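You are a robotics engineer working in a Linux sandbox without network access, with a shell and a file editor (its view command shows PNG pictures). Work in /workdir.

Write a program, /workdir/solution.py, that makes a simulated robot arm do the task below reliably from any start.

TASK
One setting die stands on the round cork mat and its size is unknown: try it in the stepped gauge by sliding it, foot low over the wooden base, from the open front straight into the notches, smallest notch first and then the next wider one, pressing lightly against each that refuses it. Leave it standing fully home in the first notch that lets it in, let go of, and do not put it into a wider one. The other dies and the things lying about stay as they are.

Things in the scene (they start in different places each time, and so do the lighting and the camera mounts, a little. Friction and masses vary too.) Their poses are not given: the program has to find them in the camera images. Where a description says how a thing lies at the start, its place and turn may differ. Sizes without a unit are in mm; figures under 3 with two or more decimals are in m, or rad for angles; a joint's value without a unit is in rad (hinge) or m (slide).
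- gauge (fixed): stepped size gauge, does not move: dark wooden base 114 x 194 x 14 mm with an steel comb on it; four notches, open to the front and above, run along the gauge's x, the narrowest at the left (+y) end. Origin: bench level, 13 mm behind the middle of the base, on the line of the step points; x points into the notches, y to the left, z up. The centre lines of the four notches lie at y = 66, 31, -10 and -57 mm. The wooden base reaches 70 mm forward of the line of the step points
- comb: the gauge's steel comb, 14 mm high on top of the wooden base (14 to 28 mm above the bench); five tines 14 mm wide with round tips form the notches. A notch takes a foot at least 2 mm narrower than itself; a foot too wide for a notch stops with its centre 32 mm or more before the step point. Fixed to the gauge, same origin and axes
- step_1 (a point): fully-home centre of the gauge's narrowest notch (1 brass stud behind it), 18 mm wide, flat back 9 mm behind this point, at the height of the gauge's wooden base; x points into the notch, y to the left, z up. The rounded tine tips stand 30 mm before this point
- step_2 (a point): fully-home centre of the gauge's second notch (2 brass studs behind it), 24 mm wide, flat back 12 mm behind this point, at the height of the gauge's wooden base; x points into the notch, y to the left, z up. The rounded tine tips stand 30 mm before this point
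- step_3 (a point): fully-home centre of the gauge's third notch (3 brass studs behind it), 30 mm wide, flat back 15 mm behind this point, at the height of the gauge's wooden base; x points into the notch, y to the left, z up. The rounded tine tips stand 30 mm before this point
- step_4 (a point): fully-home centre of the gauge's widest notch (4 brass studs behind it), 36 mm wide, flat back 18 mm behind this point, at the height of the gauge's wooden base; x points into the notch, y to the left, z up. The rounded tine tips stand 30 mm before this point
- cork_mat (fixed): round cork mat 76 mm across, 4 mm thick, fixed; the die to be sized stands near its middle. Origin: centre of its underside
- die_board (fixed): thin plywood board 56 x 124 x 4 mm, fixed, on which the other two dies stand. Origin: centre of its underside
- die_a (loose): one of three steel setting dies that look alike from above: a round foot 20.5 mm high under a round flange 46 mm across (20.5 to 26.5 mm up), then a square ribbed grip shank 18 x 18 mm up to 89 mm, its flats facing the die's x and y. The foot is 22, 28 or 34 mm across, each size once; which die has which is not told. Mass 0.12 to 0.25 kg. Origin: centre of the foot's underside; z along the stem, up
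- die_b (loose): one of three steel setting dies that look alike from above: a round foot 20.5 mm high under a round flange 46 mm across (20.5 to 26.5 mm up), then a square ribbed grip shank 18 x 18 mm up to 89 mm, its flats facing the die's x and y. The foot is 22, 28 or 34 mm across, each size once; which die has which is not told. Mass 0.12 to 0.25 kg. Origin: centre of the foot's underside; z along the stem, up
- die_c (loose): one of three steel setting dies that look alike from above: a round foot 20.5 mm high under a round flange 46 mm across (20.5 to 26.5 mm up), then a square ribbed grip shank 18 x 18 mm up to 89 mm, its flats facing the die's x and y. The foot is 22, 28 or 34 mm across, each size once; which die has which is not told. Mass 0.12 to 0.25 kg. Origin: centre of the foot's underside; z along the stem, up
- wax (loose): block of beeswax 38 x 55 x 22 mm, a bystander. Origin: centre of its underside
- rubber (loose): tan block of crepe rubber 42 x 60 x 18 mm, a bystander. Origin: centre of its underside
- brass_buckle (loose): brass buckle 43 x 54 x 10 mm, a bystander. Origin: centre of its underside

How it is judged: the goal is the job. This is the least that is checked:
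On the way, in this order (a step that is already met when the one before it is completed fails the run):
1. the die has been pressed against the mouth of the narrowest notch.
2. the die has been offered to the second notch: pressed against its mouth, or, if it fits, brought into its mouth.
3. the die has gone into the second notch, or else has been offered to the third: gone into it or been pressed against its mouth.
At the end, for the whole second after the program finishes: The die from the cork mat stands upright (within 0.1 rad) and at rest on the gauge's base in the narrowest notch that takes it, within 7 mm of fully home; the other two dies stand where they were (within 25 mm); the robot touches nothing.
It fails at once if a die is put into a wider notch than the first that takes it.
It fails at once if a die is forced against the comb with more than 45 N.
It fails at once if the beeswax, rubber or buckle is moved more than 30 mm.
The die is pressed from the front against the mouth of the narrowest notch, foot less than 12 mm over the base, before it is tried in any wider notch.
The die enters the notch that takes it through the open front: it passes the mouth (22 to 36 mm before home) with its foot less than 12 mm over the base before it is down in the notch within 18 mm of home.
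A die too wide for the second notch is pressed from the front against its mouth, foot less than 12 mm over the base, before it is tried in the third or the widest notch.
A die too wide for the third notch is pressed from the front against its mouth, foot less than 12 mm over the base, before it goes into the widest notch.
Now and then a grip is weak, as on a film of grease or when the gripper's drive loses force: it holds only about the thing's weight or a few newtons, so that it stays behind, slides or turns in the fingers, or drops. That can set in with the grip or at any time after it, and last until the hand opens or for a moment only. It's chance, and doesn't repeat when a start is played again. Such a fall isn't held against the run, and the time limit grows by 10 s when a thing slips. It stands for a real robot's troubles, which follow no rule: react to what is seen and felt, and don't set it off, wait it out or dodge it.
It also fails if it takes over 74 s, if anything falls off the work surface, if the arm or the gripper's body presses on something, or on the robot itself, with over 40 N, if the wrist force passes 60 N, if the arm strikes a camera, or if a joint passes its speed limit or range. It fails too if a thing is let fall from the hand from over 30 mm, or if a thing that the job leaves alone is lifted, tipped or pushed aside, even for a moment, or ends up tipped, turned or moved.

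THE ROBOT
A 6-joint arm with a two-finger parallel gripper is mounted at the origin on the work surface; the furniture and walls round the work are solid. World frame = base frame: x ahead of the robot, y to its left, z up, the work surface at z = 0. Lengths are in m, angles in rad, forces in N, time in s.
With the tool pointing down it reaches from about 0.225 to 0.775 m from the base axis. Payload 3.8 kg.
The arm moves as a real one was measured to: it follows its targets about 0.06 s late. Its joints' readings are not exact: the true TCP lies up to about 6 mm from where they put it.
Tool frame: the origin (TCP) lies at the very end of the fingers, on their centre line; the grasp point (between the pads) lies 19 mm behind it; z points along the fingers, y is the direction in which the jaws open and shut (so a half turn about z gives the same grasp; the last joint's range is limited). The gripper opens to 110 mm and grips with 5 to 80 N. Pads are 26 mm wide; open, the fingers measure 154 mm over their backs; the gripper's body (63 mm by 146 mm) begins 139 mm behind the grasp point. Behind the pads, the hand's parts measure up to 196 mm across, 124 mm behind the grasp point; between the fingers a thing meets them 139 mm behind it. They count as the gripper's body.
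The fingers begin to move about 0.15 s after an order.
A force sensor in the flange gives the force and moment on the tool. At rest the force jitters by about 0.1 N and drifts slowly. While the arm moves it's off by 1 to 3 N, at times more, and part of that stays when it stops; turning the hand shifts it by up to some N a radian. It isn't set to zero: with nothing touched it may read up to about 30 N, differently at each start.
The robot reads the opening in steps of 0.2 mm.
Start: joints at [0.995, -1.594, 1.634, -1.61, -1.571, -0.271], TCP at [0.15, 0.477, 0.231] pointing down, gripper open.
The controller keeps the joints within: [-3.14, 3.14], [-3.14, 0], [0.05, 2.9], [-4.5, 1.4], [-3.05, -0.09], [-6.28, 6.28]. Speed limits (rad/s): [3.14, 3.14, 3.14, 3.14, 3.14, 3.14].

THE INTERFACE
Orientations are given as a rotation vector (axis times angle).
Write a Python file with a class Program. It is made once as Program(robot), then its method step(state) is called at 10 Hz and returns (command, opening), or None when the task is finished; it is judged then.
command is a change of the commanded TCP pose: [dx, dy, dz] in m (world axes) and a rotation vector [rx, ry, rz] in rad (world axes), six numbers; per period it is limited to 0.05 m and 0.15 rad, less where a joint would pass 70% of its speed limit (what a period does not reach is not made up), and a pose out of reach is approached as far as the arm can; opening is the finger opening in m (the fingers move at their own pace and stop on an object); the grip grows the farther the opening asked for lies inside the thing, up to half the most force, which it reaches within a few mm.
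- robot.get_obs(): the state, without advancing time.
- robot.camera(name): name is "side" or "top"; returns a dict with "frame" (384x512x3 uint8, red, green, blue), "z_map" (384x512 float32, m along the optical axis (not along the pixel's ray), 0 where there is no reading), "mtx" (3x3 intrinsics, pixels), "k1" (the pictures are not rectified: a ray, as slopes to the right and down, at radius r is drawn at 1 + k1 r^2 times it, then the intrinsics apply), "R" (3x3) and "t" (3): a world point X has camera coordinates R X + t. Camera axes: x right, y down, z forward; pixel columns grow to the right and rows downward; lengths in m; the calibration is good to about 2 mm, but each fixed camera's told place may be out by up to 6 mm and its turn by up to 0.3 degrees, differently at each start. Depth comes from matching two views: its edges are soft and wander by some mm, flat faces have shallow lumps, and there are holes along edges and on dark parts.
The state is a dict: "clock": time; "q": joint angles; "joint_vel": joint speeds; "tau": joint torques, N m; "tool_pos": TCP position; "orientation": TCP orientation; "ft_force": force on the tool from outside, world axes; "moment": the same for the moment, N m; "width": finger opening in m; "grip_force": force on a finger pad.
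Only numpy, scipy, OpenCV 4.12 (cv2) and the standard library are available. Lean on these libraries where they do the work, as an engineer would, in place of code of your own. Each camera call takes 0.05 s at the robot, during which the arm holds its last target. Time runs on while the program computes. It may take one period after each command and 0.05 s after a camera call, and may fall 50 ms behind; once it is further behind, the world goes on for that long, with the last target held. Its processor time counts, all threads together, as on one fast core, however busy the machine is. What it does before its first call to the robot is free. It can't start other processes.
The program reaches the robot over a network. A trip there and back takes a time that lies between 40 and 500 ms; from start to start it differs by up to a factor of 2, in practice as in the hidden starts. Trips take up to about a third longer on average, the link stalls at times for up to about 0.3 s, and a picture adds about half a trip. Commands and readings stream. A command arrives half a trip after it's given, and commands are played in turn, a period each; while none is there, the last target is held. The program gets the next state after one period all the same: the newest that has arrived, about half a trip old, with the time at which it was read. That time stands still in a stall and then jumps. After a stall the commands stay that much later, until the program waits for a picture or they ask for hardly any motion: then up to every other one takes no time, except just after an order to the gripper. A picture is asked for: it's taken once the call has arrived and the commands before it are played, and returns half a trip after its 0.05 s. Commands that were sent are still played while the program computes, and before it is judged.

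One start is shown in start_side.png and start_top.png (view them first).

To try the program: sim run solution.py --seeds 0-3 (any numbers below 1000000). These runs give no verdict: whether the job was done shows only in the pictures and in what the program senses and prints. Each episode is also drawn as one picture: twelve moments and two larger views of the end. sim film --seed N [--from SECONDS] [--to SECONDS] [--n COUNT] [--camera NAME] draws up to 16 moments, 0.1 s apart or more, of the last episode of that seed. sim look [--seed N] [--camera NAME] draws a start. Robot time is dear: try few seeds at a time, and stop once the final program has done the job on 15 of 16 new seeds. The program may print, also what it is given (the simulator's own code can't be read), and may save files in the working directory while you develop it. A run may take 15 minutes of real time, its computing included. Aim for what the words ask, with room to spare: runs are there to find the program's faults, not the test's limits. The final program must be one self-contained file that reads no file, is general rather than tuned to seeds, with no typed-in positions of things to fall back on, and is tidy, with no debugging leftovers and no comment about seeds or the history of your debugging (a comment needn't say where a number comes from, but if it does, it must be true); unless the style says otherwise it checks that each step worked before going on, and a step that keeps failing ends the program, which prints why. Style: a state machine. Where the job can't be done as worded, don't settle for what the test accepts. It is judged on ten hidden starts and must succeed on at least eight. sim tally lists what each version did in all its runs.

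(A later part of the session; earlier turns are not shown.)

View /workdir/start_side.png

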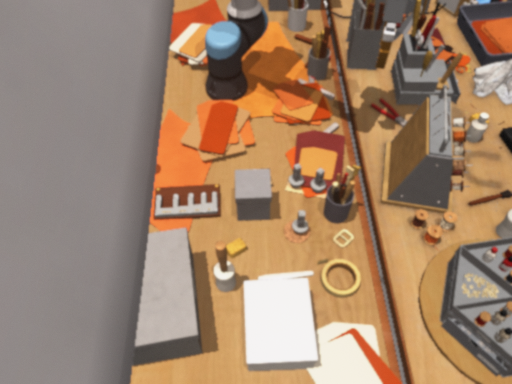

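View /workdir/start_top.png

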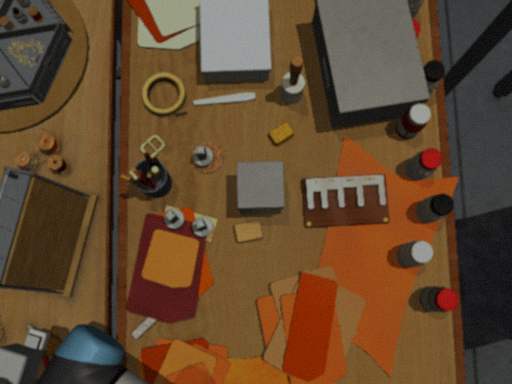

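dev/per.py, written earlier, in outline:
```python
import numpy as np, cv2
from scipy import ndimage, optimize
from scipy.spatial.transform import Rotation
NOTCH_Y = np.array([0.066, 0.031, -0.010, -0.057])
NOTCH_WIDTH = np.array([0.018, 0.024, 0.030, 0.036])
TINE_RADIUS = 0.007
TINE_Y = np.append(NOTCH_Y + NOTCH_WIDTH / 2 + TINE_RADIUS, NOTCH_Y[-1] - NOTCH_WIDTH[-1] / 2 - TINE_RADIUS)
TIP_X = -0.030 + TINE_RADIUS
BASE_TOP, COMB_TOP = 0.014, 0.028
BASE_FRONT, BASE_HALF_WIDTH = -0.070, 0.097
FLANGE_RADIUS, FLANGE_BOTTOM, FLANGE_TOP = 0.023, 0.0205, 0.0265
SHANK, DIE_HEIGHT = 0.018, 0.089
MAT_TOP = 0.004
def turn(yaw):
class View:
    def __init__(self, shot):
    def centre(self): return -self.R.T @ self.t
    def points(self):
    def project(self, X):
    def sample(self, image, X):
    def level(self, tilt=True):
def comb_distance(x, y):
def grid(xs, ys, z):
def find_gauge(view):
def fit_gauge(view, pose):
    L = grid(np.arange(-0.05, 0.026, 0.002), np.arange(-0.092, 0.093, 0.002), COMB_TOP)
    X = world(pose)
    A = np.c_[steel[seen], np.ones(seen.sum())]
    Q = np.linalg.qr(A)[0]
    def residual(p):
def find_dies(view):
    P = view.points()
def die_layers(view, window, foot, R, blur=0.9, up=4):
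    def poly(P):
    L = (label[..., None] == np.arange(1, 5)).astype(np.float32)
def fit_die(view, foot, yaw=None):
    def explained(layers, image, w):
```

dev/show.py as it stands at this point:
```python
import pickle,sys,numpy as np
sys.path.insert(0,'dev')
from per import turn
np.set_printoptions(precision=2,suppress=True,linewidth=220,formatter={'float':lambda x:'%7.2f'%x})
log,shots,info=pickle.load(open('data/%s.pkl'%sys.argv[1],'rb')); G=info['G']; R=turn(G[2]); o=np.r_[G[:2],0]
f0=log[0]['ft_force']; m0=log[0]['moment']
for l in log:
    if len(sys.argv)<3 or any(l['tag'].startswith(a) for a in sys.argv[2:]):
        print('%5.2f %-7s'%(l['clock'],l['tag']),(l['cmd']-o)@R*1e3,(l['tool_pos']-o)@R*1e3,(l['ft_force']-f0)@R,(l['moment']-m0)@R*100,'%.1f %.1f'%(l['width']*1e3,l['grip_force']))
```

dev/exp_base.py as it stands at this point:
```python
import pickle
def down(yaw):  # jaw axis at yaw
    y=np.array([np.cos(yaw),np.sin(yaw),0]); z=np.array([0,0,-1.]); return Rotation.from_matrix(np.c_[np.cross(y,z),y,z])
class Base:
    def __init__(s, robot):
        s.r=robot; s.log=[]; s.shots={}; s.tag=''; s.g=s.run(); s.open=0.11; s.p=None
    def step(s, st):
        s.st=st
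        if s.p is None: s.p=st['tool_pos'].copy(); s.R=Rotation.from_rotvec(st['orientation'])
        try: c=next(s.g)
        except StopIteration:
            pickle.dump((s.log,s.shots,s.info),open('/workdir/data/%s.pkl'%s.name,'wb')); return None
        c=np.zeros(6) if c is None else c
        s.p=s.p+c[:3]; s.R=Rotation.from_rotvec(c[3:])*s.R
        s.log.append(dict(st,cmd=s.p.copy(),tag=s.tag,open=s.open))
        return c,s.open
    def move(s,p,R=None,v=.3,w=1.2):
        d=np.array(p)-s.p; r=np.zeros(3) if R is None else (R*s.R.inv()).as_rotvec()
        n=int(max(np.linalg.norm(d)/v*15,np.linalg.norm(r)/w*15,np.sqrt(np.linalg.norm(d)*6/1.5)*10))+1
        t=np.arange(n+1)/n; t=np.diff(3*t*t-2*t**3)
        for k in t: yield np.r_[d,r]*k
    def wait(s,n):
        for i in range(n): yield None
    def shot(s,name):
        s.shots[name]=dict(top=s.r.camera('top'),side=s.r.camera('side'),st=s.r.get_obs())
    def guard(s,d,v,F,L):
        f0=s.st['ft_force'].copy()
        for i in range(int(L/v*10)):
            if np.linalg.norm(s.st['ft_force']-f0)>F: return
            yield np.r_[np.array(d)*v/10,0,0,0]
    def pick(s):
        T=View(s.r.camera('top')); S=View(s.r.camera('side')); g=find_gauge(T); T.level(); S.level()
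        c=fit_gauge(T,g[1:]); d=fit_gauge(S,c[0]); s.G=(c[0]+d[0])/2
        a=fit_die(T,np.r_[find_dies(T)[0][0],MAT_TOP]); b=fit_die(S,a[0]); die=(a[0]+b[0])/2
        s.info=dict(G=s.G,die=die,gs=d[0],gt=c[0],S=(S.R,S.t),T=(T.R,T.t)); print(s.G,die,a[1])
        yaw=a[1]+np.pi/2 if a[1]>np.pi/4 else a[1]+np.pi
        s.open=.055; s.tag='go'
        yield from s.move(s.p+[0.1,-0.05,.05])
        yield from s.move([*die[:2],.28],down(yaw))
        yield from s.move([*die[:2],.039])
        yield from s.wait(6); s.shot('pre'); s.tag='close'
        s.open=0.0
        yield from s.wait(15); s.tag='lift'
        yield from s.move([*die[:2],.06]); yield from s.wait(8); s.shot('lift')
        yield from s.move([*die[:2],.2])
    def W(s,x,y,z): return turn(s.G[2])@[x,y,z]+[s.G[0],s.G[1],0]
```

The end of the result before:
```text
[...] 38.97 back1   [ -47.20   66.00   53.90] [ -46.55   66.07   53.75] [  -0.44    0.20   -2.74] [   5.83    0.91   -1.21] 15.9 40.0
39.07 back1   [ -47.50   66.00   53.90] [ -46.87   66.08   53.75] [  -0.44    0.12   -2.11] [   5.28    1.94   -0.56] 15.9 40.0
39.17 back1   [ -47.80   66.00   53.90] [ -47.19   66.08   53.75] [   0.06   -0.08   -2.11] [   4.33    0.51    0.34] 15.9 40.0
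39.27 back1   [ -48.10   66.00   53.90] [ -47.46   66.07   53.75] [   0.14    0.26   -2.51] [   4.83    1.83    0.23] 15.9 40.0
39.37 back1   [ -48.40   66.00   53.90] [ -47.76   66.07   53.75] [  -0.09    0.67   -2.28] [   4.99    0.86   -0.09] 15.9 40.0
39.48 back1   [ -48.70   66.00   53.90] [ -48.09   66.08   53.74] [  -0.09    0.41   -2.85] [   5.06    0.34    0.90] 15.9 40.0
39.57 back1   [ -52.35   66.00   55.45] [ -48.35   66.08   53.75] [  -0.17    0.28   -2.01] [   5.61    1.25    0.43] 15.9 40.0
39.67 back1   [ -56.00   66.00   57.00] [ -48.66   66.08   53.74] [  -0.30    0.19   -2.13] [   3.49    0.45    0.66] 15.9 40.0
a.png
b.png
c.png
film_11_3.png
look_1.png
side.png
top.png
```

```bash
cd /workdir; cat > dev/v3.py <<'E'
import sys,pickle; sys.path.insert(0,'dev')
from per import *
log,shots,info=pickle.load(open('data/e1.pkl','rb'))
cols=[]
for k,s in shots.items():
    col=[]
    for c in ('top','side'):
        V=View(s[c]); V.R,V.t=info['T' if c=='top' else 'S']
        p=s['st']['tool_pos']; u0,v0=np.round(V.project(p+[0,0,.03])-40).astype(int)
        im=cv2.resize(s[c]['frame'][v0:v0+80,u0:u0+80,::-1],None,fx=4,fy=4,interpolation=cv2.INTER_CUBIC)
        cv2.circle(im,tuple(((V.project(p)-[u0,v0]+.5)*4).astype(int)),2,(0,255,0),-1)
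        col.append(im)
        if c=='side':
            h=V.points()[v0:v0+80,u0:u0+80,2]; col.append(cv2.resize(cv2.applyColorMap(np.clip(h/.2*255,0,255).astype(np.uint8),cv2.COLORMAP_TURBO),None,fx=4,fy=4,interpolation=cv2.INTER_NEAREST))
    cols.append(np.vstack(col))
cv2.imwrite('pics/a.png',np.hstack(cols))
E
python3 dev/v3.py
```

View /workdir/pics/a.png

View /workdir/pics/film_11_3.png

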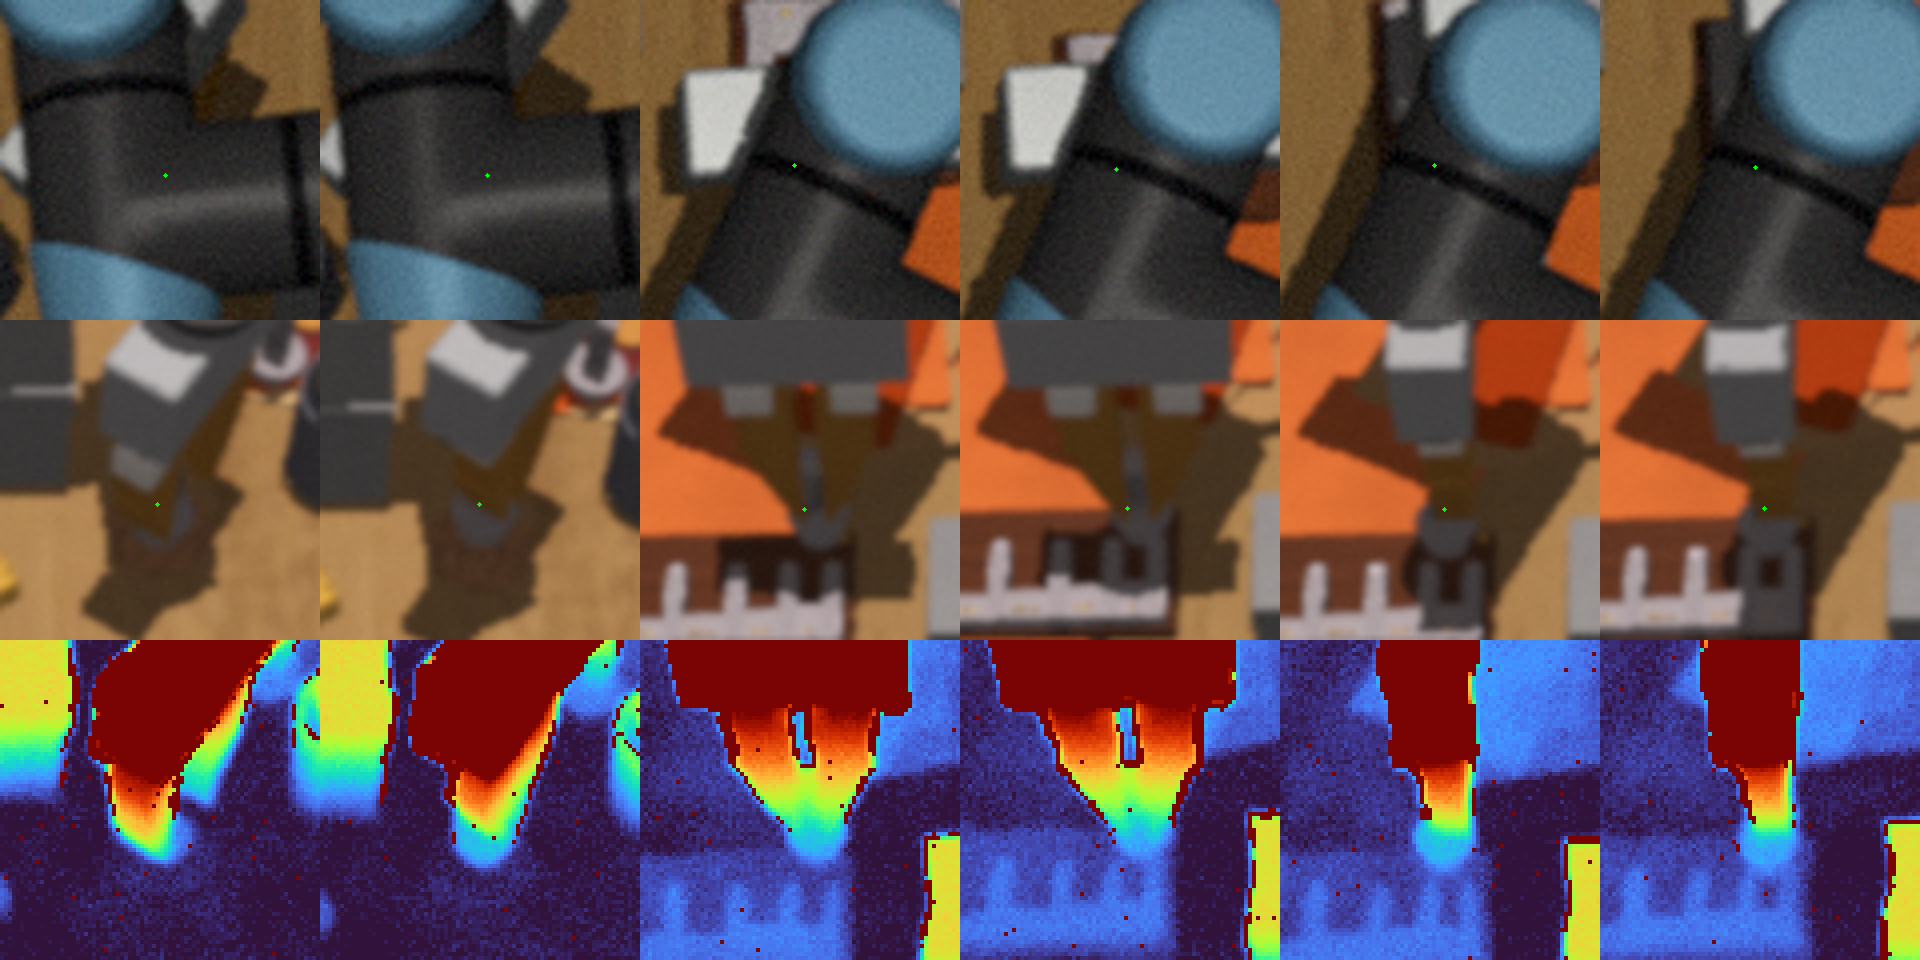

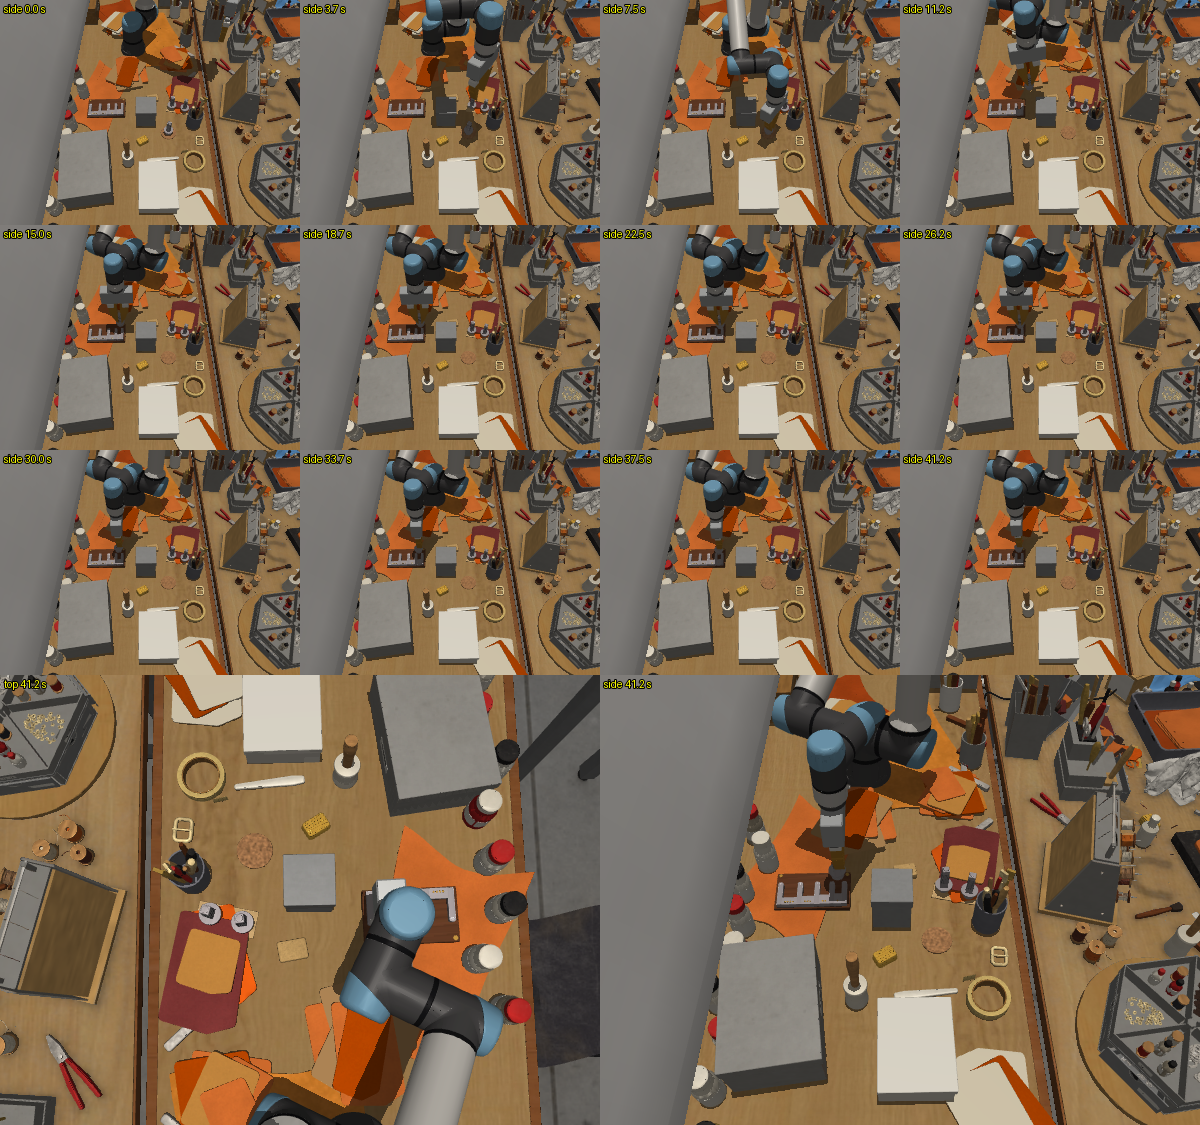

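```bash
cd /workdir; cat dev/per.py dev/exp_base.py > dev/exp2.py; cat >> dev/exp2.py <<'E'
class Program(Base):
    def F(s):
        m=s.st['moment']-s.m0; return (np.array([-m[1],m[0],0])/.385)@turn(s.G[2])
    def L(s,p): return (p-[s.G[0],s.G[1],0])@turn(s.G[2])
    def foot(s): return s.L(s.st['tool_pos'])+s.F()*.00025
    def push(s,lead,lim):
        lead=np.array([*lead,0]); hist=[]
        for i in range(80):
            p=s.foot(); hist.append(p)
            if p[0]>lim: return False
            if i>3 and -s.F()@lead/np.linalg.norm(lead)>3 and np.linalg.norm(hist[-1]-hist[-3])<.0003: return True
            d=p+lead-s.L(s.p); d[2]=0
            if lead[1]==0 and abs(s.F()[1])<.3: d[1]=0
            d*=min(1,.0012/np.linalg.norm(d))
            yield np.r_[turn(s.G[2])@d,0,0,0]
    def run(s):
        yield from s.pick()
        s.name='e2_%d'%int(s.G[0]*1e4); print(s.name)
        yield from s.wait(5); s.shot('high')
        s.tag='carry'
        yield from s.move(s.W(-.058,.066,.2),down(s.G[2]+np.pi/2))
        yield from s.move(s.W(-.058,.066,.12)); yield from s.wait(3); s.shot('hover')
        yield from s.move(s.W(-.058,.066,.056)); yield from s.wait(6)
        s.tag='down'
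        yield from s.guard([0,0,-1],.004,4,.016); z=s.st['tool_pos'][2]; print('z',z)
        yield from s.move([*s.p[:2],z+.0035])
        x=-.058; dy=0
        for n in range(4):
            s.tag='shift'
            yield from s.move(s.W(x,NOTCH_Y[n]+dy,z+.0035),v=.1); yield from s.wait(7); s.m0=s.st['moment'].copy()
            s.tag='adv%d'%n
            r=yield from s.push((.0025,0),.012); print(n,r,s.st['clock'],s.foot()*1e3,s.F())
            if n and s.foot()[0]>x+.03: break
            sg=np.sign(s.F()[1]); ps=[]
            for k in range(3):
                s.tag='wig%d'%n
                r=yield from s.push((.0015,sg*.0018),.012); sg=-sg; ps.append(s.foot()); print('   ',r,s.st['clock'],s.foot()*1e3,s.F())
            dy=(ps[-1][1]+ps[-2][1])/2-NOTCH_Y[n]
            s.tag='fin%d'%n
            r=yield from s.push((.0025,0),.012); print('  f',r,s.st['clock'],s.foot()*1e3,s.F())
            if n==0: x=s.foot()[0]-.012
            yield from s.move(s.W(x,NOTCH_Y[n]+dy,z+.0035),v=.1)
        s.tag='hard'
        for i in range(20): yield np.r_[turn(s.G[2])[:,0]*.0003,0,0,0]
        yield from s.wait(5)
        for i in range(30): yield np.r_[-turn(s.G[2])[:,0]*.0003,0,0,0]
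E
sed -i 's/^import pickle$/import pickle; np.set_printoptions(precision=2,suppress=True)/' dev/exp2.py; sim run dev/exp2.py --seeds 0,4,9
```

```text
seed 0: ran (47.86 s, 0.62 s of it while the program computed)
  peaks (forces smoothed over 0.04 s; joint_speed as a share of its limit): {'wrist_N': 20.29, 'joint_speed': 0.35}
  printed:
    /workdir/dev/exp2.py:236: RuntimeWarning: divide by zero encountered in scalar divide
      d*=min(1,.0012/np.linalg.norm(d))
    [ 0.53 -0.12 -0.19] [0.58 0.23 0.  ] 0.5235987755982988
    e2_5302
    z 0.04906598656122879
    0 True 23.3333 [-38.29  60.75  52.06] [-5.37 -0.14  0.  ]
        True 23.7333 [-38.18  60.96  52.06] [-3.05  4.54  0.  ]
        True 24.0583 [-38.05  60.4   52.1 ] [-2.96 -2.71  0.  ]
        True 24.8333 [-38.29  60.87  52.06] [-3.41  4.68  0.  ]
      f True 25.225 [-38.23  60.57  52.  ] [-5.8  -0.95  0.  ]
    1 True 29.725 [-33.69  25.67  52.05] [-6.1  -0.95  0.  ]
        True 30.1333 [-33.45  26.28  52.07] [-2.68  5.05  0.  ]
        True 30.8333 [-33.42  25.35  52.23] [-3.16 -5.29  0.  ]
        True 31.4333 [-33.46  26.21  52.08] [-3.03  4.87  0.  ]
      f True 31.9333 [-33.68  25.61  51.98] [-6.3  -1.35  0.  ]
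    2 True 40.8333 [  0.35 -15.16  52.17] [-3.8  -0.06  0.  ]
seed 4: ran (37.99 s, 0.16 s of it while the program computed)
  peaks (forces smoothed over 0.04 s; joint_speed as a share of its limit): {'wrist_N': 18.06, 'joint_speed': 0.21}
  printed:
    [ 0.56 -0.12 -0.17] [0.6  0.22 0.  ] 0.8726646259971648
    e2_5591
    z 0.04922905512874777
    0 True 21.2667 [-31.47  63.35  52.25] [-5.57  0.19  0.  ]
        True 21.7667 [-31.27  62.7   52.33] [-3.77 -4.91  0.  ]
        True 22.5583 [-31.03  63.89  52.3 ] [-3.48  3.72  0.  ]
        True 23.3667 [-31.05  62.87  52.36] [-3.27 -3.84  0.  ]
      f True 23.8667 [-31.1   63.44  52.2 ] [-5.56  0.47  0.  ]
    1 True 31.0667 [ 2.06 28.39 52.32] [-4.85 -0.15  0.  ]
seed 9: ran (47.6 s, 0.62 s of it while the program computed)
  peaks (forces smoothed over 0.04 s; joint_speed as a share of its limit): {'wrist_N': 3.71, 'joint_speed': 0.24}
  printed:
    [ 0.55 -0.12  0.11] [0.66 0.24 0.  ] 0.08726646259971647
    e2_5544
    z 0.040808901513689474
    0 None 29.1083 [ 6.78 66.01 44.32] [ 0.01 -0.01  0.  ]
        False 30.1167 [12.16 60.69 44.31] [ 0.02 -0.07  0.  ]
        False 30.1167 [12.16 60.69 44.31] [ 0.02 -0.07  0.  ]
        False 30.1167 [12.16 60.69 44.31] [ 0.02 -0.07  0.  ]
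      f False 30.1167 [12.16 60.69 44.31] [ 0.02 -0.07  0.  ]
    1 False 33.3167 [12.27 25.7  44.31] [0.03 0.01 0.  ]
        False 33.3167 [12.27 25.7  44.31] [0.03 0.01 0.  ]
        False 33.3167 [12.27 25.7  44.31] [0.03 0.01 0.  ]
        False 33.3167 [12.27 25.7  44.31] [0.03 0.01 0.  ]
      f False 33.3167 [12.27 25.7  44.31] [0.03 0.01 0.  ]
    2 False 36.7167 [ 12.32 -15.29  44.31] [0.05 0.03 0.  ]
        False 36.7167 [ 12.32 -15.29  44.31] [0.05 0.03 0.  ]
        False 36.7167 [ 12.32 -15.29  44.31] [0.05 0.03 0.  ]
        False 36.7167 [ 12.32 -15.29  44.31] [0.05 0.03 0.  ]
      f False 36.7167 [ 12.32 -15.29  44.31] [0.05 0.03 0.  ]
    3 False 40.3083 [ 12.21 -62.27  44.31] [-0.03  0.01  0.  ]
        False 40.3083 [ 12.21 -62.27  44.31] [-0.03  0.01  0.  ]
        False 40.3083 [ 12.21 -62.27  44.31] [-0.03  0.01  0.  ]
        False 40.3083 [ 12.21 -62.27  44.31] [-0.03  0.01  0.  ]
      f False 40.3083 [ 12.21 -62.27  44.31] [-0.03  0.01  0.  ]
seed 0 drawn, picture: /workdir/pics/film_14_0.png
seed 4 drawn, picture: /workdir/pics/film_14_4.png
seed 9 drawn, picture: /workdir/pics/film_14_9.png
3 run
```

```bash
cd /workdir; python3 - <<'E'
import pickle,numpy as np
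np.set_printoptions(precision=2,suppress=True,linewidth=200)
log,shots,info=pickle.load(open('data/e2_5544.pkl','rb'))
for l in log:
    if 5.5<l['clock']<15: print('%.2f'%l['clock'],l['tag'],l['tool_pos']*1e3,l['ft_force']-log[0]['ft_force'],(l['moment']-log[0]['moment'])*100,'%.1f %.1f'%(l['width']*1e3,l['grip_force']))
E
python3 dev/show.py e2_5302 hard | cut -c1-150
```

View /workdir/pics/film_14_9.png

```text
5.58 go [656.18 235.71  39.05] [ 0.01  1.4  -0.7 ] [-2.91 -1.81  6.85] 54.9 0.0
5.67 go [656.29 235.71  38.77] [ 0.1   1.14 -0.06] [-2.67 -2.25  5.03] 54.9 0.0
5.78 go [656.39 235.76  38.98] [ 0.32  1.04 -0.24] [-3.23 -1.43  4.32] 54.9 0.0
5.88 go [656.4  235.74  39.  ] [-0.09  1.11 -0.35] [-3.81 -1.94  5.37] 54.9 0.0
5.98 close [656.39 235.74  39.01] [ 0.06  1.18 -0.22] [-3.61 -0.67  3.8 ] 54.9 0.0
6.61 close [656.39 235.74  38.99] [ 0.14  0.9  -0.33] [-3.05 -1.24  5.49] 54.9 0.0
6.71 close [656.39 235.75  38.99] [ 0.18  1.22 -0.38] [-3.36 -1.28  4.73] 54.9 0.0
6.82 close [656.39 235.74  39.  ] [-0.17  1.3  -0.33] [-3.97 -1.54  4.87] 54.4 0.0
6.92 close [656.39 235.75  39.01] [-0.95  0.8   1.16] [-15.3   69.44   0.6 ] 26.0 1.9
7.02 close [656.34 235.72  38.9 ] [-0.26  0.96 -1.11] [-2.19 -2.94  5.68] 16.2 39.5
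7.12 close [656.32 235.73  38.9 ] [-0.47  0.87 -1.11] [-2.51 -3.36  5.67] 16.2 39.5
7.22 close [656.34 235.78  38.93] [-0.37  0.86 -0.69] [3.26 1.13 5.13] 17.6 6.0
7.31 close [656.35 235.78  38.95] [-0.58  1.   -0.75] [3.61 2.01 5.63] 17.6 5.4
7.42 close [656.34 235.78  38.95] [-0.17  0.91 -0.66] [3.66 0.99 5.13] 17.6 5.3
7.51 close [656.34 235.78  38.95] [-0.5   1.25 -0.78] [4.16 1.74 4.89] 17.6 5.3
7.61 close [656.33 235.77  38.94] [-0.35  1.11 -0.57] [3.53 0.57 5.28] 17.6 5.3
7.72 close [656.34 235.78  38.95] [-0.56  1.1  -0.77] [3.61 2.15 5.69] 17.6 5.3
7.82 close [656.34 235.77  38.95] [-0.7   1.26 -0.67] [3.69 1.32 5.1 ] 17.6 5.3
7.92 close [656.34 235.77  38.94] [-0.72  1.18 -0.87] [3.39 1.18 5.62] 17.6 5.3
8.02 lift [656.34 235.77  38.95] [-0.49  1.23 -0.94] [3.96 0.73 4.7 ] 17.6 5.3
8.11 lift [656.34 235.77  38.95] [-0.51  1.16 -0.85] [2.48 1.59 4.92] 17.6 5.3
8.22 lift [656.2  235.75  39.28] [ 0.45  1.15 -2.75] [  2.56 -13.41   5.39] 17.6 5.3
8.32 lift [656.19 235.7   44.38] [-0.11  0.39 -2.48] [ -4.14 -12.72   5.79] 17.6 5.3
8.41 lift [656.33 235.72  53.05] [-0.61  1.15 -1.28] [-5.73  5.13  4.52] 17.6 5.3
8.52 lift [656.54 235.77  59.64] [-0.89  0.95  0.84] [-4.51  9.88  5.75] 17.4 5.3
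8.62 lift [656.51 235.77  60.25] [-0.44  1.64 -0.48] [-3.69 -1.16  5.45] 17.4 5.3
8.72 lift [656.44 235.76  60.09] [-0.25  1.64 -0.38] [-4.11 -3.3   5.87] 17.4 5.3
8.82 lift [656.45 235.75  60.08] [-0.25  1.38 -0.37] [-3.23 -4.14  6.28] 17.4 5.3
8.92 lift [656.44 235.75  60.06] [-0.17  1.39 -0.3 ] [-3.56 -4.14  6.33] 17.4 5.3
9.01 lift [656.45 235.75  60.07] [-0.2   1.42 -0.67] [-3.37 -3.17  5.94] 17.4 5.3
9.12 lift [656.45 235.75  60.07] [-0.13  1.47 -0.27] [-3.9  -3.03  5.73] 17.4 5.3
9.74 lift [656.45 235.76  60.09] [ 0.27  1.61 -0.3 ] [-2.95 -4.11  5.42] 17.4 5.3
9.86 lift [656.23 235.71  60.64] [ 0.56  0.19 -2.17] [-2.73 -7.02  4.42] 17.4 5.3
9.95 lift [656.08 235.68  66.24] [ 1.19  0.64 -4.39] [-3.83 -8.35  5.01] 17.4 5.3
10.06 lift [656.12 235.69  83.12] [-0.12  1.5  -2.06] [-3.57 -4.19  4.34] 16.2 5.3
10.15 lift [656.31 235.71 103.72] [-1.91  0.97 -2.45] [-5.15  2.87  5.38] 3.9 0.0
10.25 lift [656.47 235.75 129.32] [ 0.24  1.55 -1.39] [-3.71  3.79  4.07] 0.5 0.0
10.35 lift [656.57 235.77 155.  ] [-0.7   0.25 -0.95] [-4.86  2.12  4.55] 0.5 0.0
10.45 lift [656.64 235.78 177.43] [-0.68  1.34 -0.03] [-5.79  1.73  4.52] 0.5 0.0
10.56 lift [656.74 235.79 194.25] [-0.46  1.54  1.53] [-3.17 -2.77  3.94] 0.5 0.0
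10.66 lift [656.65 235.79 200.13] [ 0.07  0.65 -0.06] [-4.17 -0.94  5.21] 0.5 0.0
10.76 lift [656.48 235.76 200.23] [-0.    0.54 -0.5 ] [-3.88 -0.33  5.05] 0.5 0.0
10.85 lift [656.4  235.74 200.03] [-0.04  0.8  -0.36] [-3.09 -0.11  4.33] 0.5 0.0
10.96 carry [656.39 235.75 200.  ] [-0.02  0.88 -0.66] [-3.34 -1.46  4.86] 0.5 0.0
11.59 carry [656.39 235.75 200.  ] [-0.22  0.84 -0.88] [-2.81 -0.83  5.07] 0.5 0.0
11.69 carry [656.23 235.49 199.99] [-0.24  1.28 -0.96] [ 4.2  -5.42  5.28] 0.5 0.0
11.78 carry [655.   233.38 199.9 ] [ 0.26  2.41 -0.88] [ 16.78 -10.2    6.22] 0.5 0.0
11.89 carry [651.26 226.65 199.89] [0.85 1.25 0.36] [12.63 -8.03  3.78] 0.5 0.0
11.99 carry [645.73 216.68 199.91] [1.04 1.68 1.34] [10.74 -5.84  4.3 ] 0.5 0.0
12.08 carry [639.11 204.8  199.96] [-0.29  2.24 -0.75] [11.8  -5.55  3.93] 0.5 0.0
12.19 carry [629.67 187.84 199.99] [-0.59 -0.12 -1.75] [ 9.69 -2.76  2.36] 0.5 0.0
12.29 carry [619.66 169.87 200.01] [0.35 0.64 0.  ] [ 7.87 -0.74  1.39] 0.5 0.0
12.38 carry [609.6  151.85 200.03] [ 0.93  1.83 -1.01] [9.8  1.24 0.04] 0.5 0.0
12.49 carry [596.91 129.12 200.03] [-0.28  0.26 -1.26] [ 8.05  2.4  -1.89] 0.5 0.0
12.59 carry [584.71 107.22 200.07] [ 0.14  0.13 -1.47] [ 7.21  4.87 -3.07] 0.5 0.0
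12.69 carry [572.23  84.91 200.07] [ 0.15 -0.44 -0.44] [ 7.62  5.89 -4.63] 0.5 0.0
12.78 carry [560.82  64.48 200.07] [-1.07 -2.29 -2.8 ] [ 8.53  6.33 -6.92] 0.5 0.0
12.89 carry [547.6   40.84 200.08] [-1.99 -1.89 -0.6 ] [ 6.85  5.88 -8.8 ] 0.5 0.0
12.99 carry [535.94  19.99 200.08] [-1.19 -2.17  0.75] [ 5.84  6.99 -8.75] 0.5 0.0
13.09 carry [525.02   0.48 200.07] [-3.04 -1.09 -1.13] [ 5.32  7.77 -9.35] 0.5 0.0
13.18 carry [515.91 -15.8  200.07] [-3.7  -3.71 -0.01] [  3.6    8.15 -11.65] 0.5 0.0
13.28 carry [507.16 -31.42 200.04] [-1.85 -2.71  1.01] [  2.09   9.3  -11.95] 0.5 0.0
13.38 carry [500.12 -44.01 200.04] [-2.81 -2.23 -1.09] [  9.08   7.98 -12.48] 0.5 0.0
13.49 carry [494.44 -54.12 200.03] [-2.77 -2.18 -0.93] [ -1.08   9.07 -13.4 ] 0.5 0.0
13.59 carry [490.95 -60.39 200.06] [-2.86 -2.47 -1.16] [ -2.5    9.66 -14.02] 0.5 0.0
13.69 carry [489.69 -62.83 199.6 ] [-2.28 -2.58  0.89] [  4.96   4.19 -12.99] 0.5 0.0
13.79 carry [489.77 -63.08 193.77] [-2.23 -2.12  2.33] [ 15.75  -1.99 -13.4 ] 0.5 0.0
13.89 carry [489.78 -63.03 179.49] [-2.88 -2.54  1.33] [ 16.09   0.53 -14.16] 0.5 0.0
13.99 carry [489.65 -62.95 160.5 ] [-2.9  -1.06 -0.07] [ 15.75   0.59 -14.04] 0.5 0.0
14.09 carry [489.47 -62.89 141.44] [-3.7  -1.71 -0.95] [ 15.32   0.97 -15.48] 0.5 0.0
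14.19 carry [489.25 -62.79 126.7 ] [-2.67 -1.74 -2.82] [ 15.33   2.77 -13.16] 0.5 0.0
14.29 carry [489.25 -62.8  120.33] [-2.18 -2.48 -2.43] [ 14.79   1.12 -12.8 ] 0.5 0.0
14.39 carry [489.4  -62.86 119.82] [-1.72 -2.39 -1.08] [ 15.18   0.57 -13.81] 0.5 0.0
40.83 hard    [   3.32  -15.22   52.57] [   1.30  -15.14   52.17] [   1.78   -5.32   -1.94] [ -10.29  109.55    0.04] 15.7 40.0
40.93 hard    [   3.62  -15.22   52.57] [   1.74  -15.12   52.03] [  -0.84   -5.49   -0.79] [ -12.31  200.46   -1.67] 15.7 40.0
41.03 hard    [   3.92  -15.22   52.57] [   1.88  -15.11   51.92] [  -1.83   -5.64   -0.52] [ -13.27  229.77   -2.11] 15.7 40.0
41.13 hard    [   4.22  -15.22   52.57] [   2.10  -15.11   51.91] [  -1.94   -5.56   -0.44] [ -12.27  250.89   -1.40] 15.7 40.0
41.23 hard    [   4.52  -15.22   52.57] [   2.30  -15.11   51.89] [  -2.10   -5.65   -0.72] [ -12.52  268.68   -1.38] 15.7 40.0
41.33 hard    [   4.82  -15.22   52.57] [   2.52  -15.10   51.85] [  -2.33   -5.71   -0.21] [ -12.84  287.46   -0.93] 15.7 40.0
41.43 hard    [   5.12  -15.22   52.57] [   2.76  -15.10   51.81] [  -3.16   -5.54   -0.62] [ -12.12  315.75   -0.78] 15.7 40.0
41.53 hard    [   5.42  -15.22   52.57] [   2.98  -15.10   51.78] [  -3.87   -5.62   -0.41] [ -11.90  331.90   -1.94] 15.7 40.0
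41.63 hard    [   5.72  -15.22   52.57] [   3.20  -15.10   51.74] [  -5.02   -5.20   -0.03] [ -10.47  366.01   -1.06] 15.7 40.0
41.73 hard    [   6.02  -15.22   52.57] [   3.42  -15.11   51.72] [  -5.75   -5.37    0.19] [ -10.87  385.60   -0.99] 15.7 40.0
41.83 hard    [   6.32  -15.22   52.57] [   3.64  -15.09   51.68] [  -5.90   -5.75    0.24] [ -12.62  403.40   -1.01] 15.7 40.0
41.93 hard    [   6.62  -15.22   52.57] [   3.86  -15.09   51.65] [  -6.68   -5.78    0.82] [ -12.98  437.27   -0.35] 15.7 40.0
42.03 hard    [   6.92  -15.22   52.57] [   4.08  -15.09   51.62] [  -7.27   -5.91    0.63] [ -12.98  457.61   -1.29] 15.7 40.0
42.13 hard    [   7.22  -15.22   52.57] [   4.30  -15.08   51.59] [  -7.60   -6.06    1.04] [ -12.49  483.14   -1.01] 15.7 40.0
42.23 hard    [   7.52  -15.22   52.57] [   4.51  -15.07   51.55] [  -7.94   -5.87    1.11] [ -13.76  491.77   -1.26] 15.7 40.0
42.33 hard    [   7.82  -15.22   52.57] [   4.73  -15.08   51.52] [  -9.32   -6.58    1.26] [ -14.93  531.08   -1.39] 15.7 40.0
42.43 hard    [   8.12  -15.22   52.57] [   4.95  -15.08   51.49] [  -9.49   -6.19    1.55] [ -15.26  548.60   -1.27] 15.7 40.0
42.53 hard    [   8.42  -15.22   52.57] [   5.17  -15.07   51.46] [ -10.46   -6.22    1.88] [ -15.47  569.27   -1.92] 15.7 40.0
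42.62 hard    [   8.72  -15.22   52.57] [   5.38  -15.08   51.44] [ -11.10   -6.44    2.59] [ -15.24  601.59   -0.76] 15.7 40.0
42.73 hard    [   9.02  -15.22   52.57] [   5.61  -15.07   51.41] [ -11.41   -6.02    2.40] [ -13.92  618.64   -0.81] 15.7 40.0
42.83 hard    [   9.02  -15.22   52.57] [   5.81  -15.08   51.38] [ -11.77   -5.60    3.34] [ -13.32  646.19   -0.51] 15.7 40.0
42.93 hard    [   9.02  -15.22   52.57] [   6.06  -15.07   51.35] [ -12.89   -5.81    3.20] [ -14.67  665.73   -1.67] 15.7 40.0
43.02 hard    [   9.02  -15.22   52.57] [   6.24  -15.07   51.32] [ -13.35   -6.08    3.57] [ -12.90  689.88   -1.30] 15.7 40.0
43.13 hard    [   9.02  -15.22   52.57] [   6.29  -15.07   51.32] [ -13.63   -6.04    3.94] [ -13.61  693.39   -0.91] 15.7 40.0
43.23 hard    [   9.02  -15.22   52.57] [   6.29  -15.07   51.32] [ -13.70   -5.85    3.79] [ -14.01  693.04   -0.86] 15.7 40.0
43.33 hard    [   8.72  -15.22   52.57] [   6.29  -15.06   51.33] [ -13.49   -5.90    3.91] [ -15.63  693.03   -1.61] 15.7 40.0
43.43 hard    [   8.42  -15.22   52.57] [   6.29  -15.07   51.32] [ -13.54   -5.65    3.62] [ -15.48  692.97   -1.57] 15.7 40.0
43.52 hard    [   8.12  -15.22   52.57] [   6.29  -15.07   51.33] [ -13.69   -6.12    3.78] [ -14.39  690.68   -1.91] 15.7 40.0
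43.63 hard    [   7.82  -15.22   52.57] [   6.10  -15.13   51.32] [ -12.20   -6.55    2.28] [ -27.48  640.68   -1.18] 15.7 40.0
43.73 hard    [   7.52  -15.22   52.57] [   5.94  -15.12   51.34] [ -11.15   -6.35    1.14] [ -33.16  595.99   -2.36] 15.7 40.0
43.83 hard    [   7.22  -15.22   52.57] [   5.74  -15.12   51.34] [  -9.43   -6.29    0.00] [ -36.88  541.42   -2.43] 15.7 40.0
43.88 hard    [   6.92  -15.22   52.57] [   5.66  -15.12   51.34] [  -8.71   -6.79   -0.83] [ -36.92  520.12   -1.96] 15.7 40.0
44.03 hard    [   6.62  -15.22   52.57] [   5.38  -15.11   51.34] [  -6.65   -7.44   -2.32] [ -42.93  446.85   -0.53] 15.7 40.0
44.12 hard    [   6.32  -15.22   52.57] [   5.31  -15.13   51.33] [  -6.00   -7.25   -2.86] [ -42.73  429.75   -0.61] 15.7 40.0
44.23 hard    [   6.02  -15.22   52.57] [   5.13  -15.12   51.35] [  -4.73   -7.03   -3.93] [ -41.59  379.84   -1.15] 15.7 40.0
44.33 hard    [   5.72  -15.22   52.57] [   4.98  -15.10   51.41] [  -4.37   -6.93   -3.98] [ -30.92  346.56   -1.75] 15.7 40.0
44.43 hard    [   5.42  -15.22   52.57] [   4.82  -15.07   51.49] [  -3.08   -6.29   -3.88] [ -23.36  311.33   -1.08] 15.7 40.0
44.52 hard    [   5.12  -15.22   52.57] [   4.66  -15.07   51.54] [  -2.30   -6.10   -4.17] [ -20.26  288.78   -0.88] 15.7 40.0
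44.62 hard    [   4.82  -15.22   52.57] [   4.45  -15.05   51.60] [  -1.86   -6.74   -3.51] [ -17.67  264.97   -0.50] 15.7 40.0
44.73 hard    [   4.52  -15.22   52.57] [   4.24  -15.05   51.66] [  -1.40   -6.12   -4.17] [ -13.22  237.28   -1.84] 15.7 40.0
44.83 hard    [   4.22  -15.22   52.57] [   4.04  -15.04   51.71] [  -0.41   -6.28   -3.76] [ -11.53  213.43   -0.12] 15.7 40.0
44.93 hard    [   3.92  -15.22   52.57] [   3.84  -15.04   51.76] [   0.51   -5.64   -3.95] [  -9.85  190.42    0.17] 15.7 40.0
45.03 hard    [   3.62  -15.22   52.57] [   3.64  -15.06   51.81] [   1.17   -5.97   -3.17] [  -7.74  167.78    0.50] 15.7 40.0
45.13 hard    [   3.32  -15.22   52.57] [   3.44  -15.06   51.87] [   1.88   -6.55   -3.46] [  -8.81  147.71   -0.91] 15.7 40.0
45.23 hard    [   3.02  -15.22   52.57] [   3.22  -15.06   51.92] [   2.21   -6.54   -3.68] [  -9.37  124.57    0.39] 15.7 40.0
45.33 hard    [   2.72  -15.22   52.57] [   3.01  -15.08   51.98] [   2.92   -6.08   -3.77] [  -7.53  104.27   -0.86] 15.7 40.0
45.43 hard    [   2.42  -15.22   52.57] [   2.80  -15.08   52.03] [   3.14   -6.64   -3.61] [  -9.22   86.56   -0.05] 15.7 40.0
45.53 hard    [   2.12  -15.22   52.57] [   2.59  -15.09   52.07] [   3.96   -6.28   -3.45] [  -9.77   62.79   -0.51] 15.7 40.0
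45.62 hard    [   1.82  -15.22   52.57] [   2.39  -15.11   52.11] [   4.59   -6.40   -3.31] [ -10.05   44.41   -0.22] 15.7 40.0
45.73 hard    [   1.52  -15.22   52.57] [   2.16  -15.12   52.17] [   4.72   -5.88   -2.75] [  -9.53   30.78   -0.47] 15.7 40.0
45.83 hard    [   1.22  -15.22   52.57] [   1.95  -15.12   52.22] [   5.67   -6.00   -2.98] [  -9.45    6.01   -0.00] 15.7 40.0
45.93 hard    [   0.92  -15.22   52.57] [   1.74  -15.13   52.27] [   5.93   -5.30   -2.76] [  -8.19  -11.84   -0.10] 15.7 40.0
46.03 hard    [   0.62  -15.22   52.57] [   1.50  -15.15   52.31] [   6.36   -5.91   -3.07] [  -8.80  -26.12   -0.03] 15.7 40.0
46.13 hard    [   0.32  -15.22   52.57] [   1.27  -15.15   52.36] [   6.63   -5.81   -2.49] [  -9.25  -36.06   -0.50] 15.7 40.0
46.23 hard    [   0.02  -15.22   52.57] [   0.97  -15.15   52.35] [   6.53   -5.93   -2.58] [ -10.55  -36.33    0.63] 15.7 40.0
```

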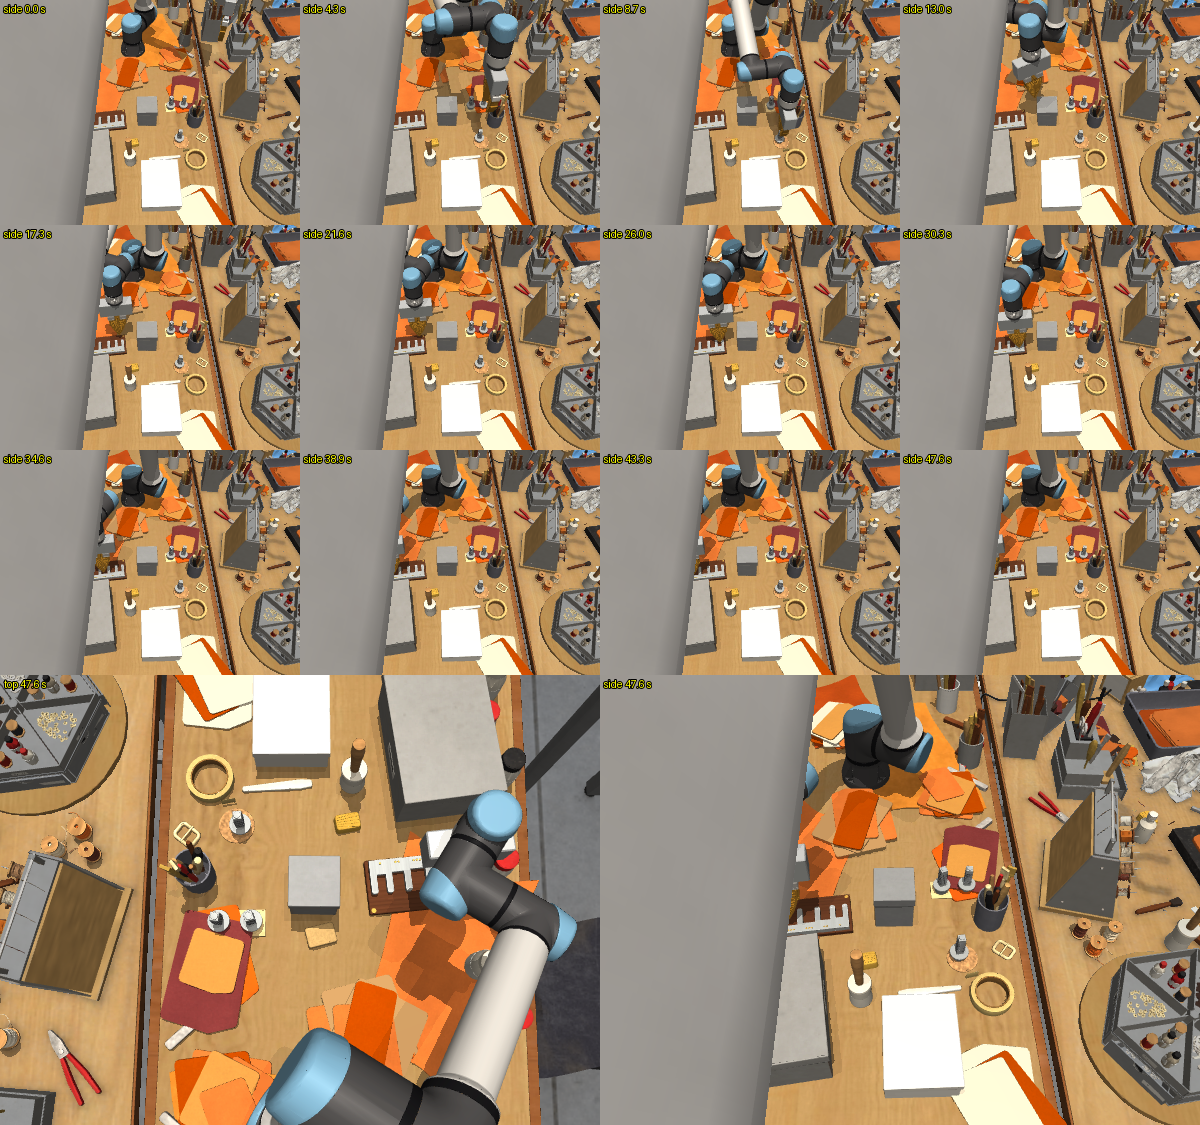

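```bash
cd /workdir; cat > dev/v4.py <<'E'
import sys,pickle; sys.path.insert(0,'dev')
from per import *
cols=[]
for f,k in (('e2_5302','hover'),('e2_5591','hover'),('e2_5544','hover'),('e1','g0')):
    log,shots,info=pickle.load(open('data/%s.pkl'%f,'rb')); s=shots[k]; G=info['G']
    V=View(s['side']); V.R,V.t=info['S']
    p=s['st']['tool_pos']; u0,v0=np.round(V.project(p)-25).astype(int); sl=np.s_[v0:v0+50,u0:u0+50]
    im=cv2.resize(s['side']['frame'][sl][...,::-1],None,fx=8,fy=8,interpolation=cv2.INTER_CUBIC)
    cv2.circle(im,tuple(((V.project(p)-[u0,v0]+.5)*8).astype(int)),2,(0,255,0),-1)
    P=(V.points()[sl]-p)@turn(G[2]); ok=V.depth[sl]>0
    h=cv2.applyColorMap(np.clip((P[...,2]+.07)/.12*255,0,255).astype(np.uint8),cv2.COLORMAP_TURBO); h[~ok]=0
    sc=np.zeros((400,400,3),np.uint8)
    for q in P[ok]:
        if abs(q[1])<.025: cv2.circle(sc,(int(200+q[0]*3000),int(150-q[2]*3000)),1,(255,255,255) if abs(q[1])<.012 else (0,160,255),-1)
    for r,a,b in ((.023,-.0085,-.0145),(.009,.054,-.0085),(.014,-.0145,-.035)): cv2.rectangle(sc,(int(200-r*3000),int(150-a*3000)),(int(200+r*3000),int(150-b*3000)),(0,255,0))
    cols.append(np.vstack([im,cv2.resize(h,None,fx=8,fy=8,interpolation=cv2.INTER_NEAREST),sc]))
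    print(f,(info['gs']-G)*1e3)
cv2.imwrite('pics/a.png',np.hstack(cols))
# kinematics check
def fk(q):
    T=np.eye(4); out=[]
    for th,d,a,al in zip(q,[.1625,0,0,.1333,.0997,.0996],[0,-.425,-.3922,0,0,0],[np.pi/2,0,0,np.pi/2,-np.pi/2,0]):
        c,s,ca,sa=np.cos(th),np.sin(th),np.cos(al),np.sin(al)
        T=T@np.array([[c,-s*ca,s*sa,a*c],[s,c*ca,-c*sa,a*s],[0,sa,ca,d],[0,0,0,1]])
    return T
np.set_printoptions(precision=4,suppress=True)
for l in log[::70]:
    T=np.diag([-1,-1,1,1])@fk(l['q']); print(l['q'],(l['tool_pos']-T[:3,3])@T[:3,:3],(Rotation.from_matrix(T[:3,:3]).inv()*Rotation.from_rotvec(l['orientation'])).as_rotvec())
E
python3 dev/v4.py
```

View /workdir/pics/a.png

```text
e2_5302 [-1.87801144  0.20514294  3.22391454]
e2_5591 [ 3.47597801 -3.93462119  4.02275116]
e2_5544 [-1.77598667 -3.06932791  2.84339152]
e1 [-1.46103007  3.36810218 -0.66577921]
[ 0.9947 -1.5943  1.6338 -1.6103 -1.5708 -0.2713] [-0.0006 -0.0003  0.2412] [0.     0.     1.5708]
[ 0.0991 -1.1808  1.5871 -1.9766 -1.5708 -0.8608] [-0.0004 -0.0006  0.2411] [0.     0.     1.5708]
[-0.4609 -1.67    2.1907 -2.0911 -1.5708 -0.4958] [-0.0006 -0.0004  0.2411] [-0.      0.      1.5708]
[-0.4402 -1.629   2.1417 -2.0816 -1.572  -0.4749] [-0.0006 -0.0004  0.2411] [0.     0.     1.5708]
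[-0.4609 -1.6751  2.1845 -2.0797 -1.5708 -2.0666] [ 0.0004 -0.0006  0.2411] [-0.      0.      1.5708]
[-0.4476 -1.6464  2.158  -2.0796 -1.5706 -2.0533] [ 0.0004 -0.0006  0.2411] [0.     0.     1.5708]
```

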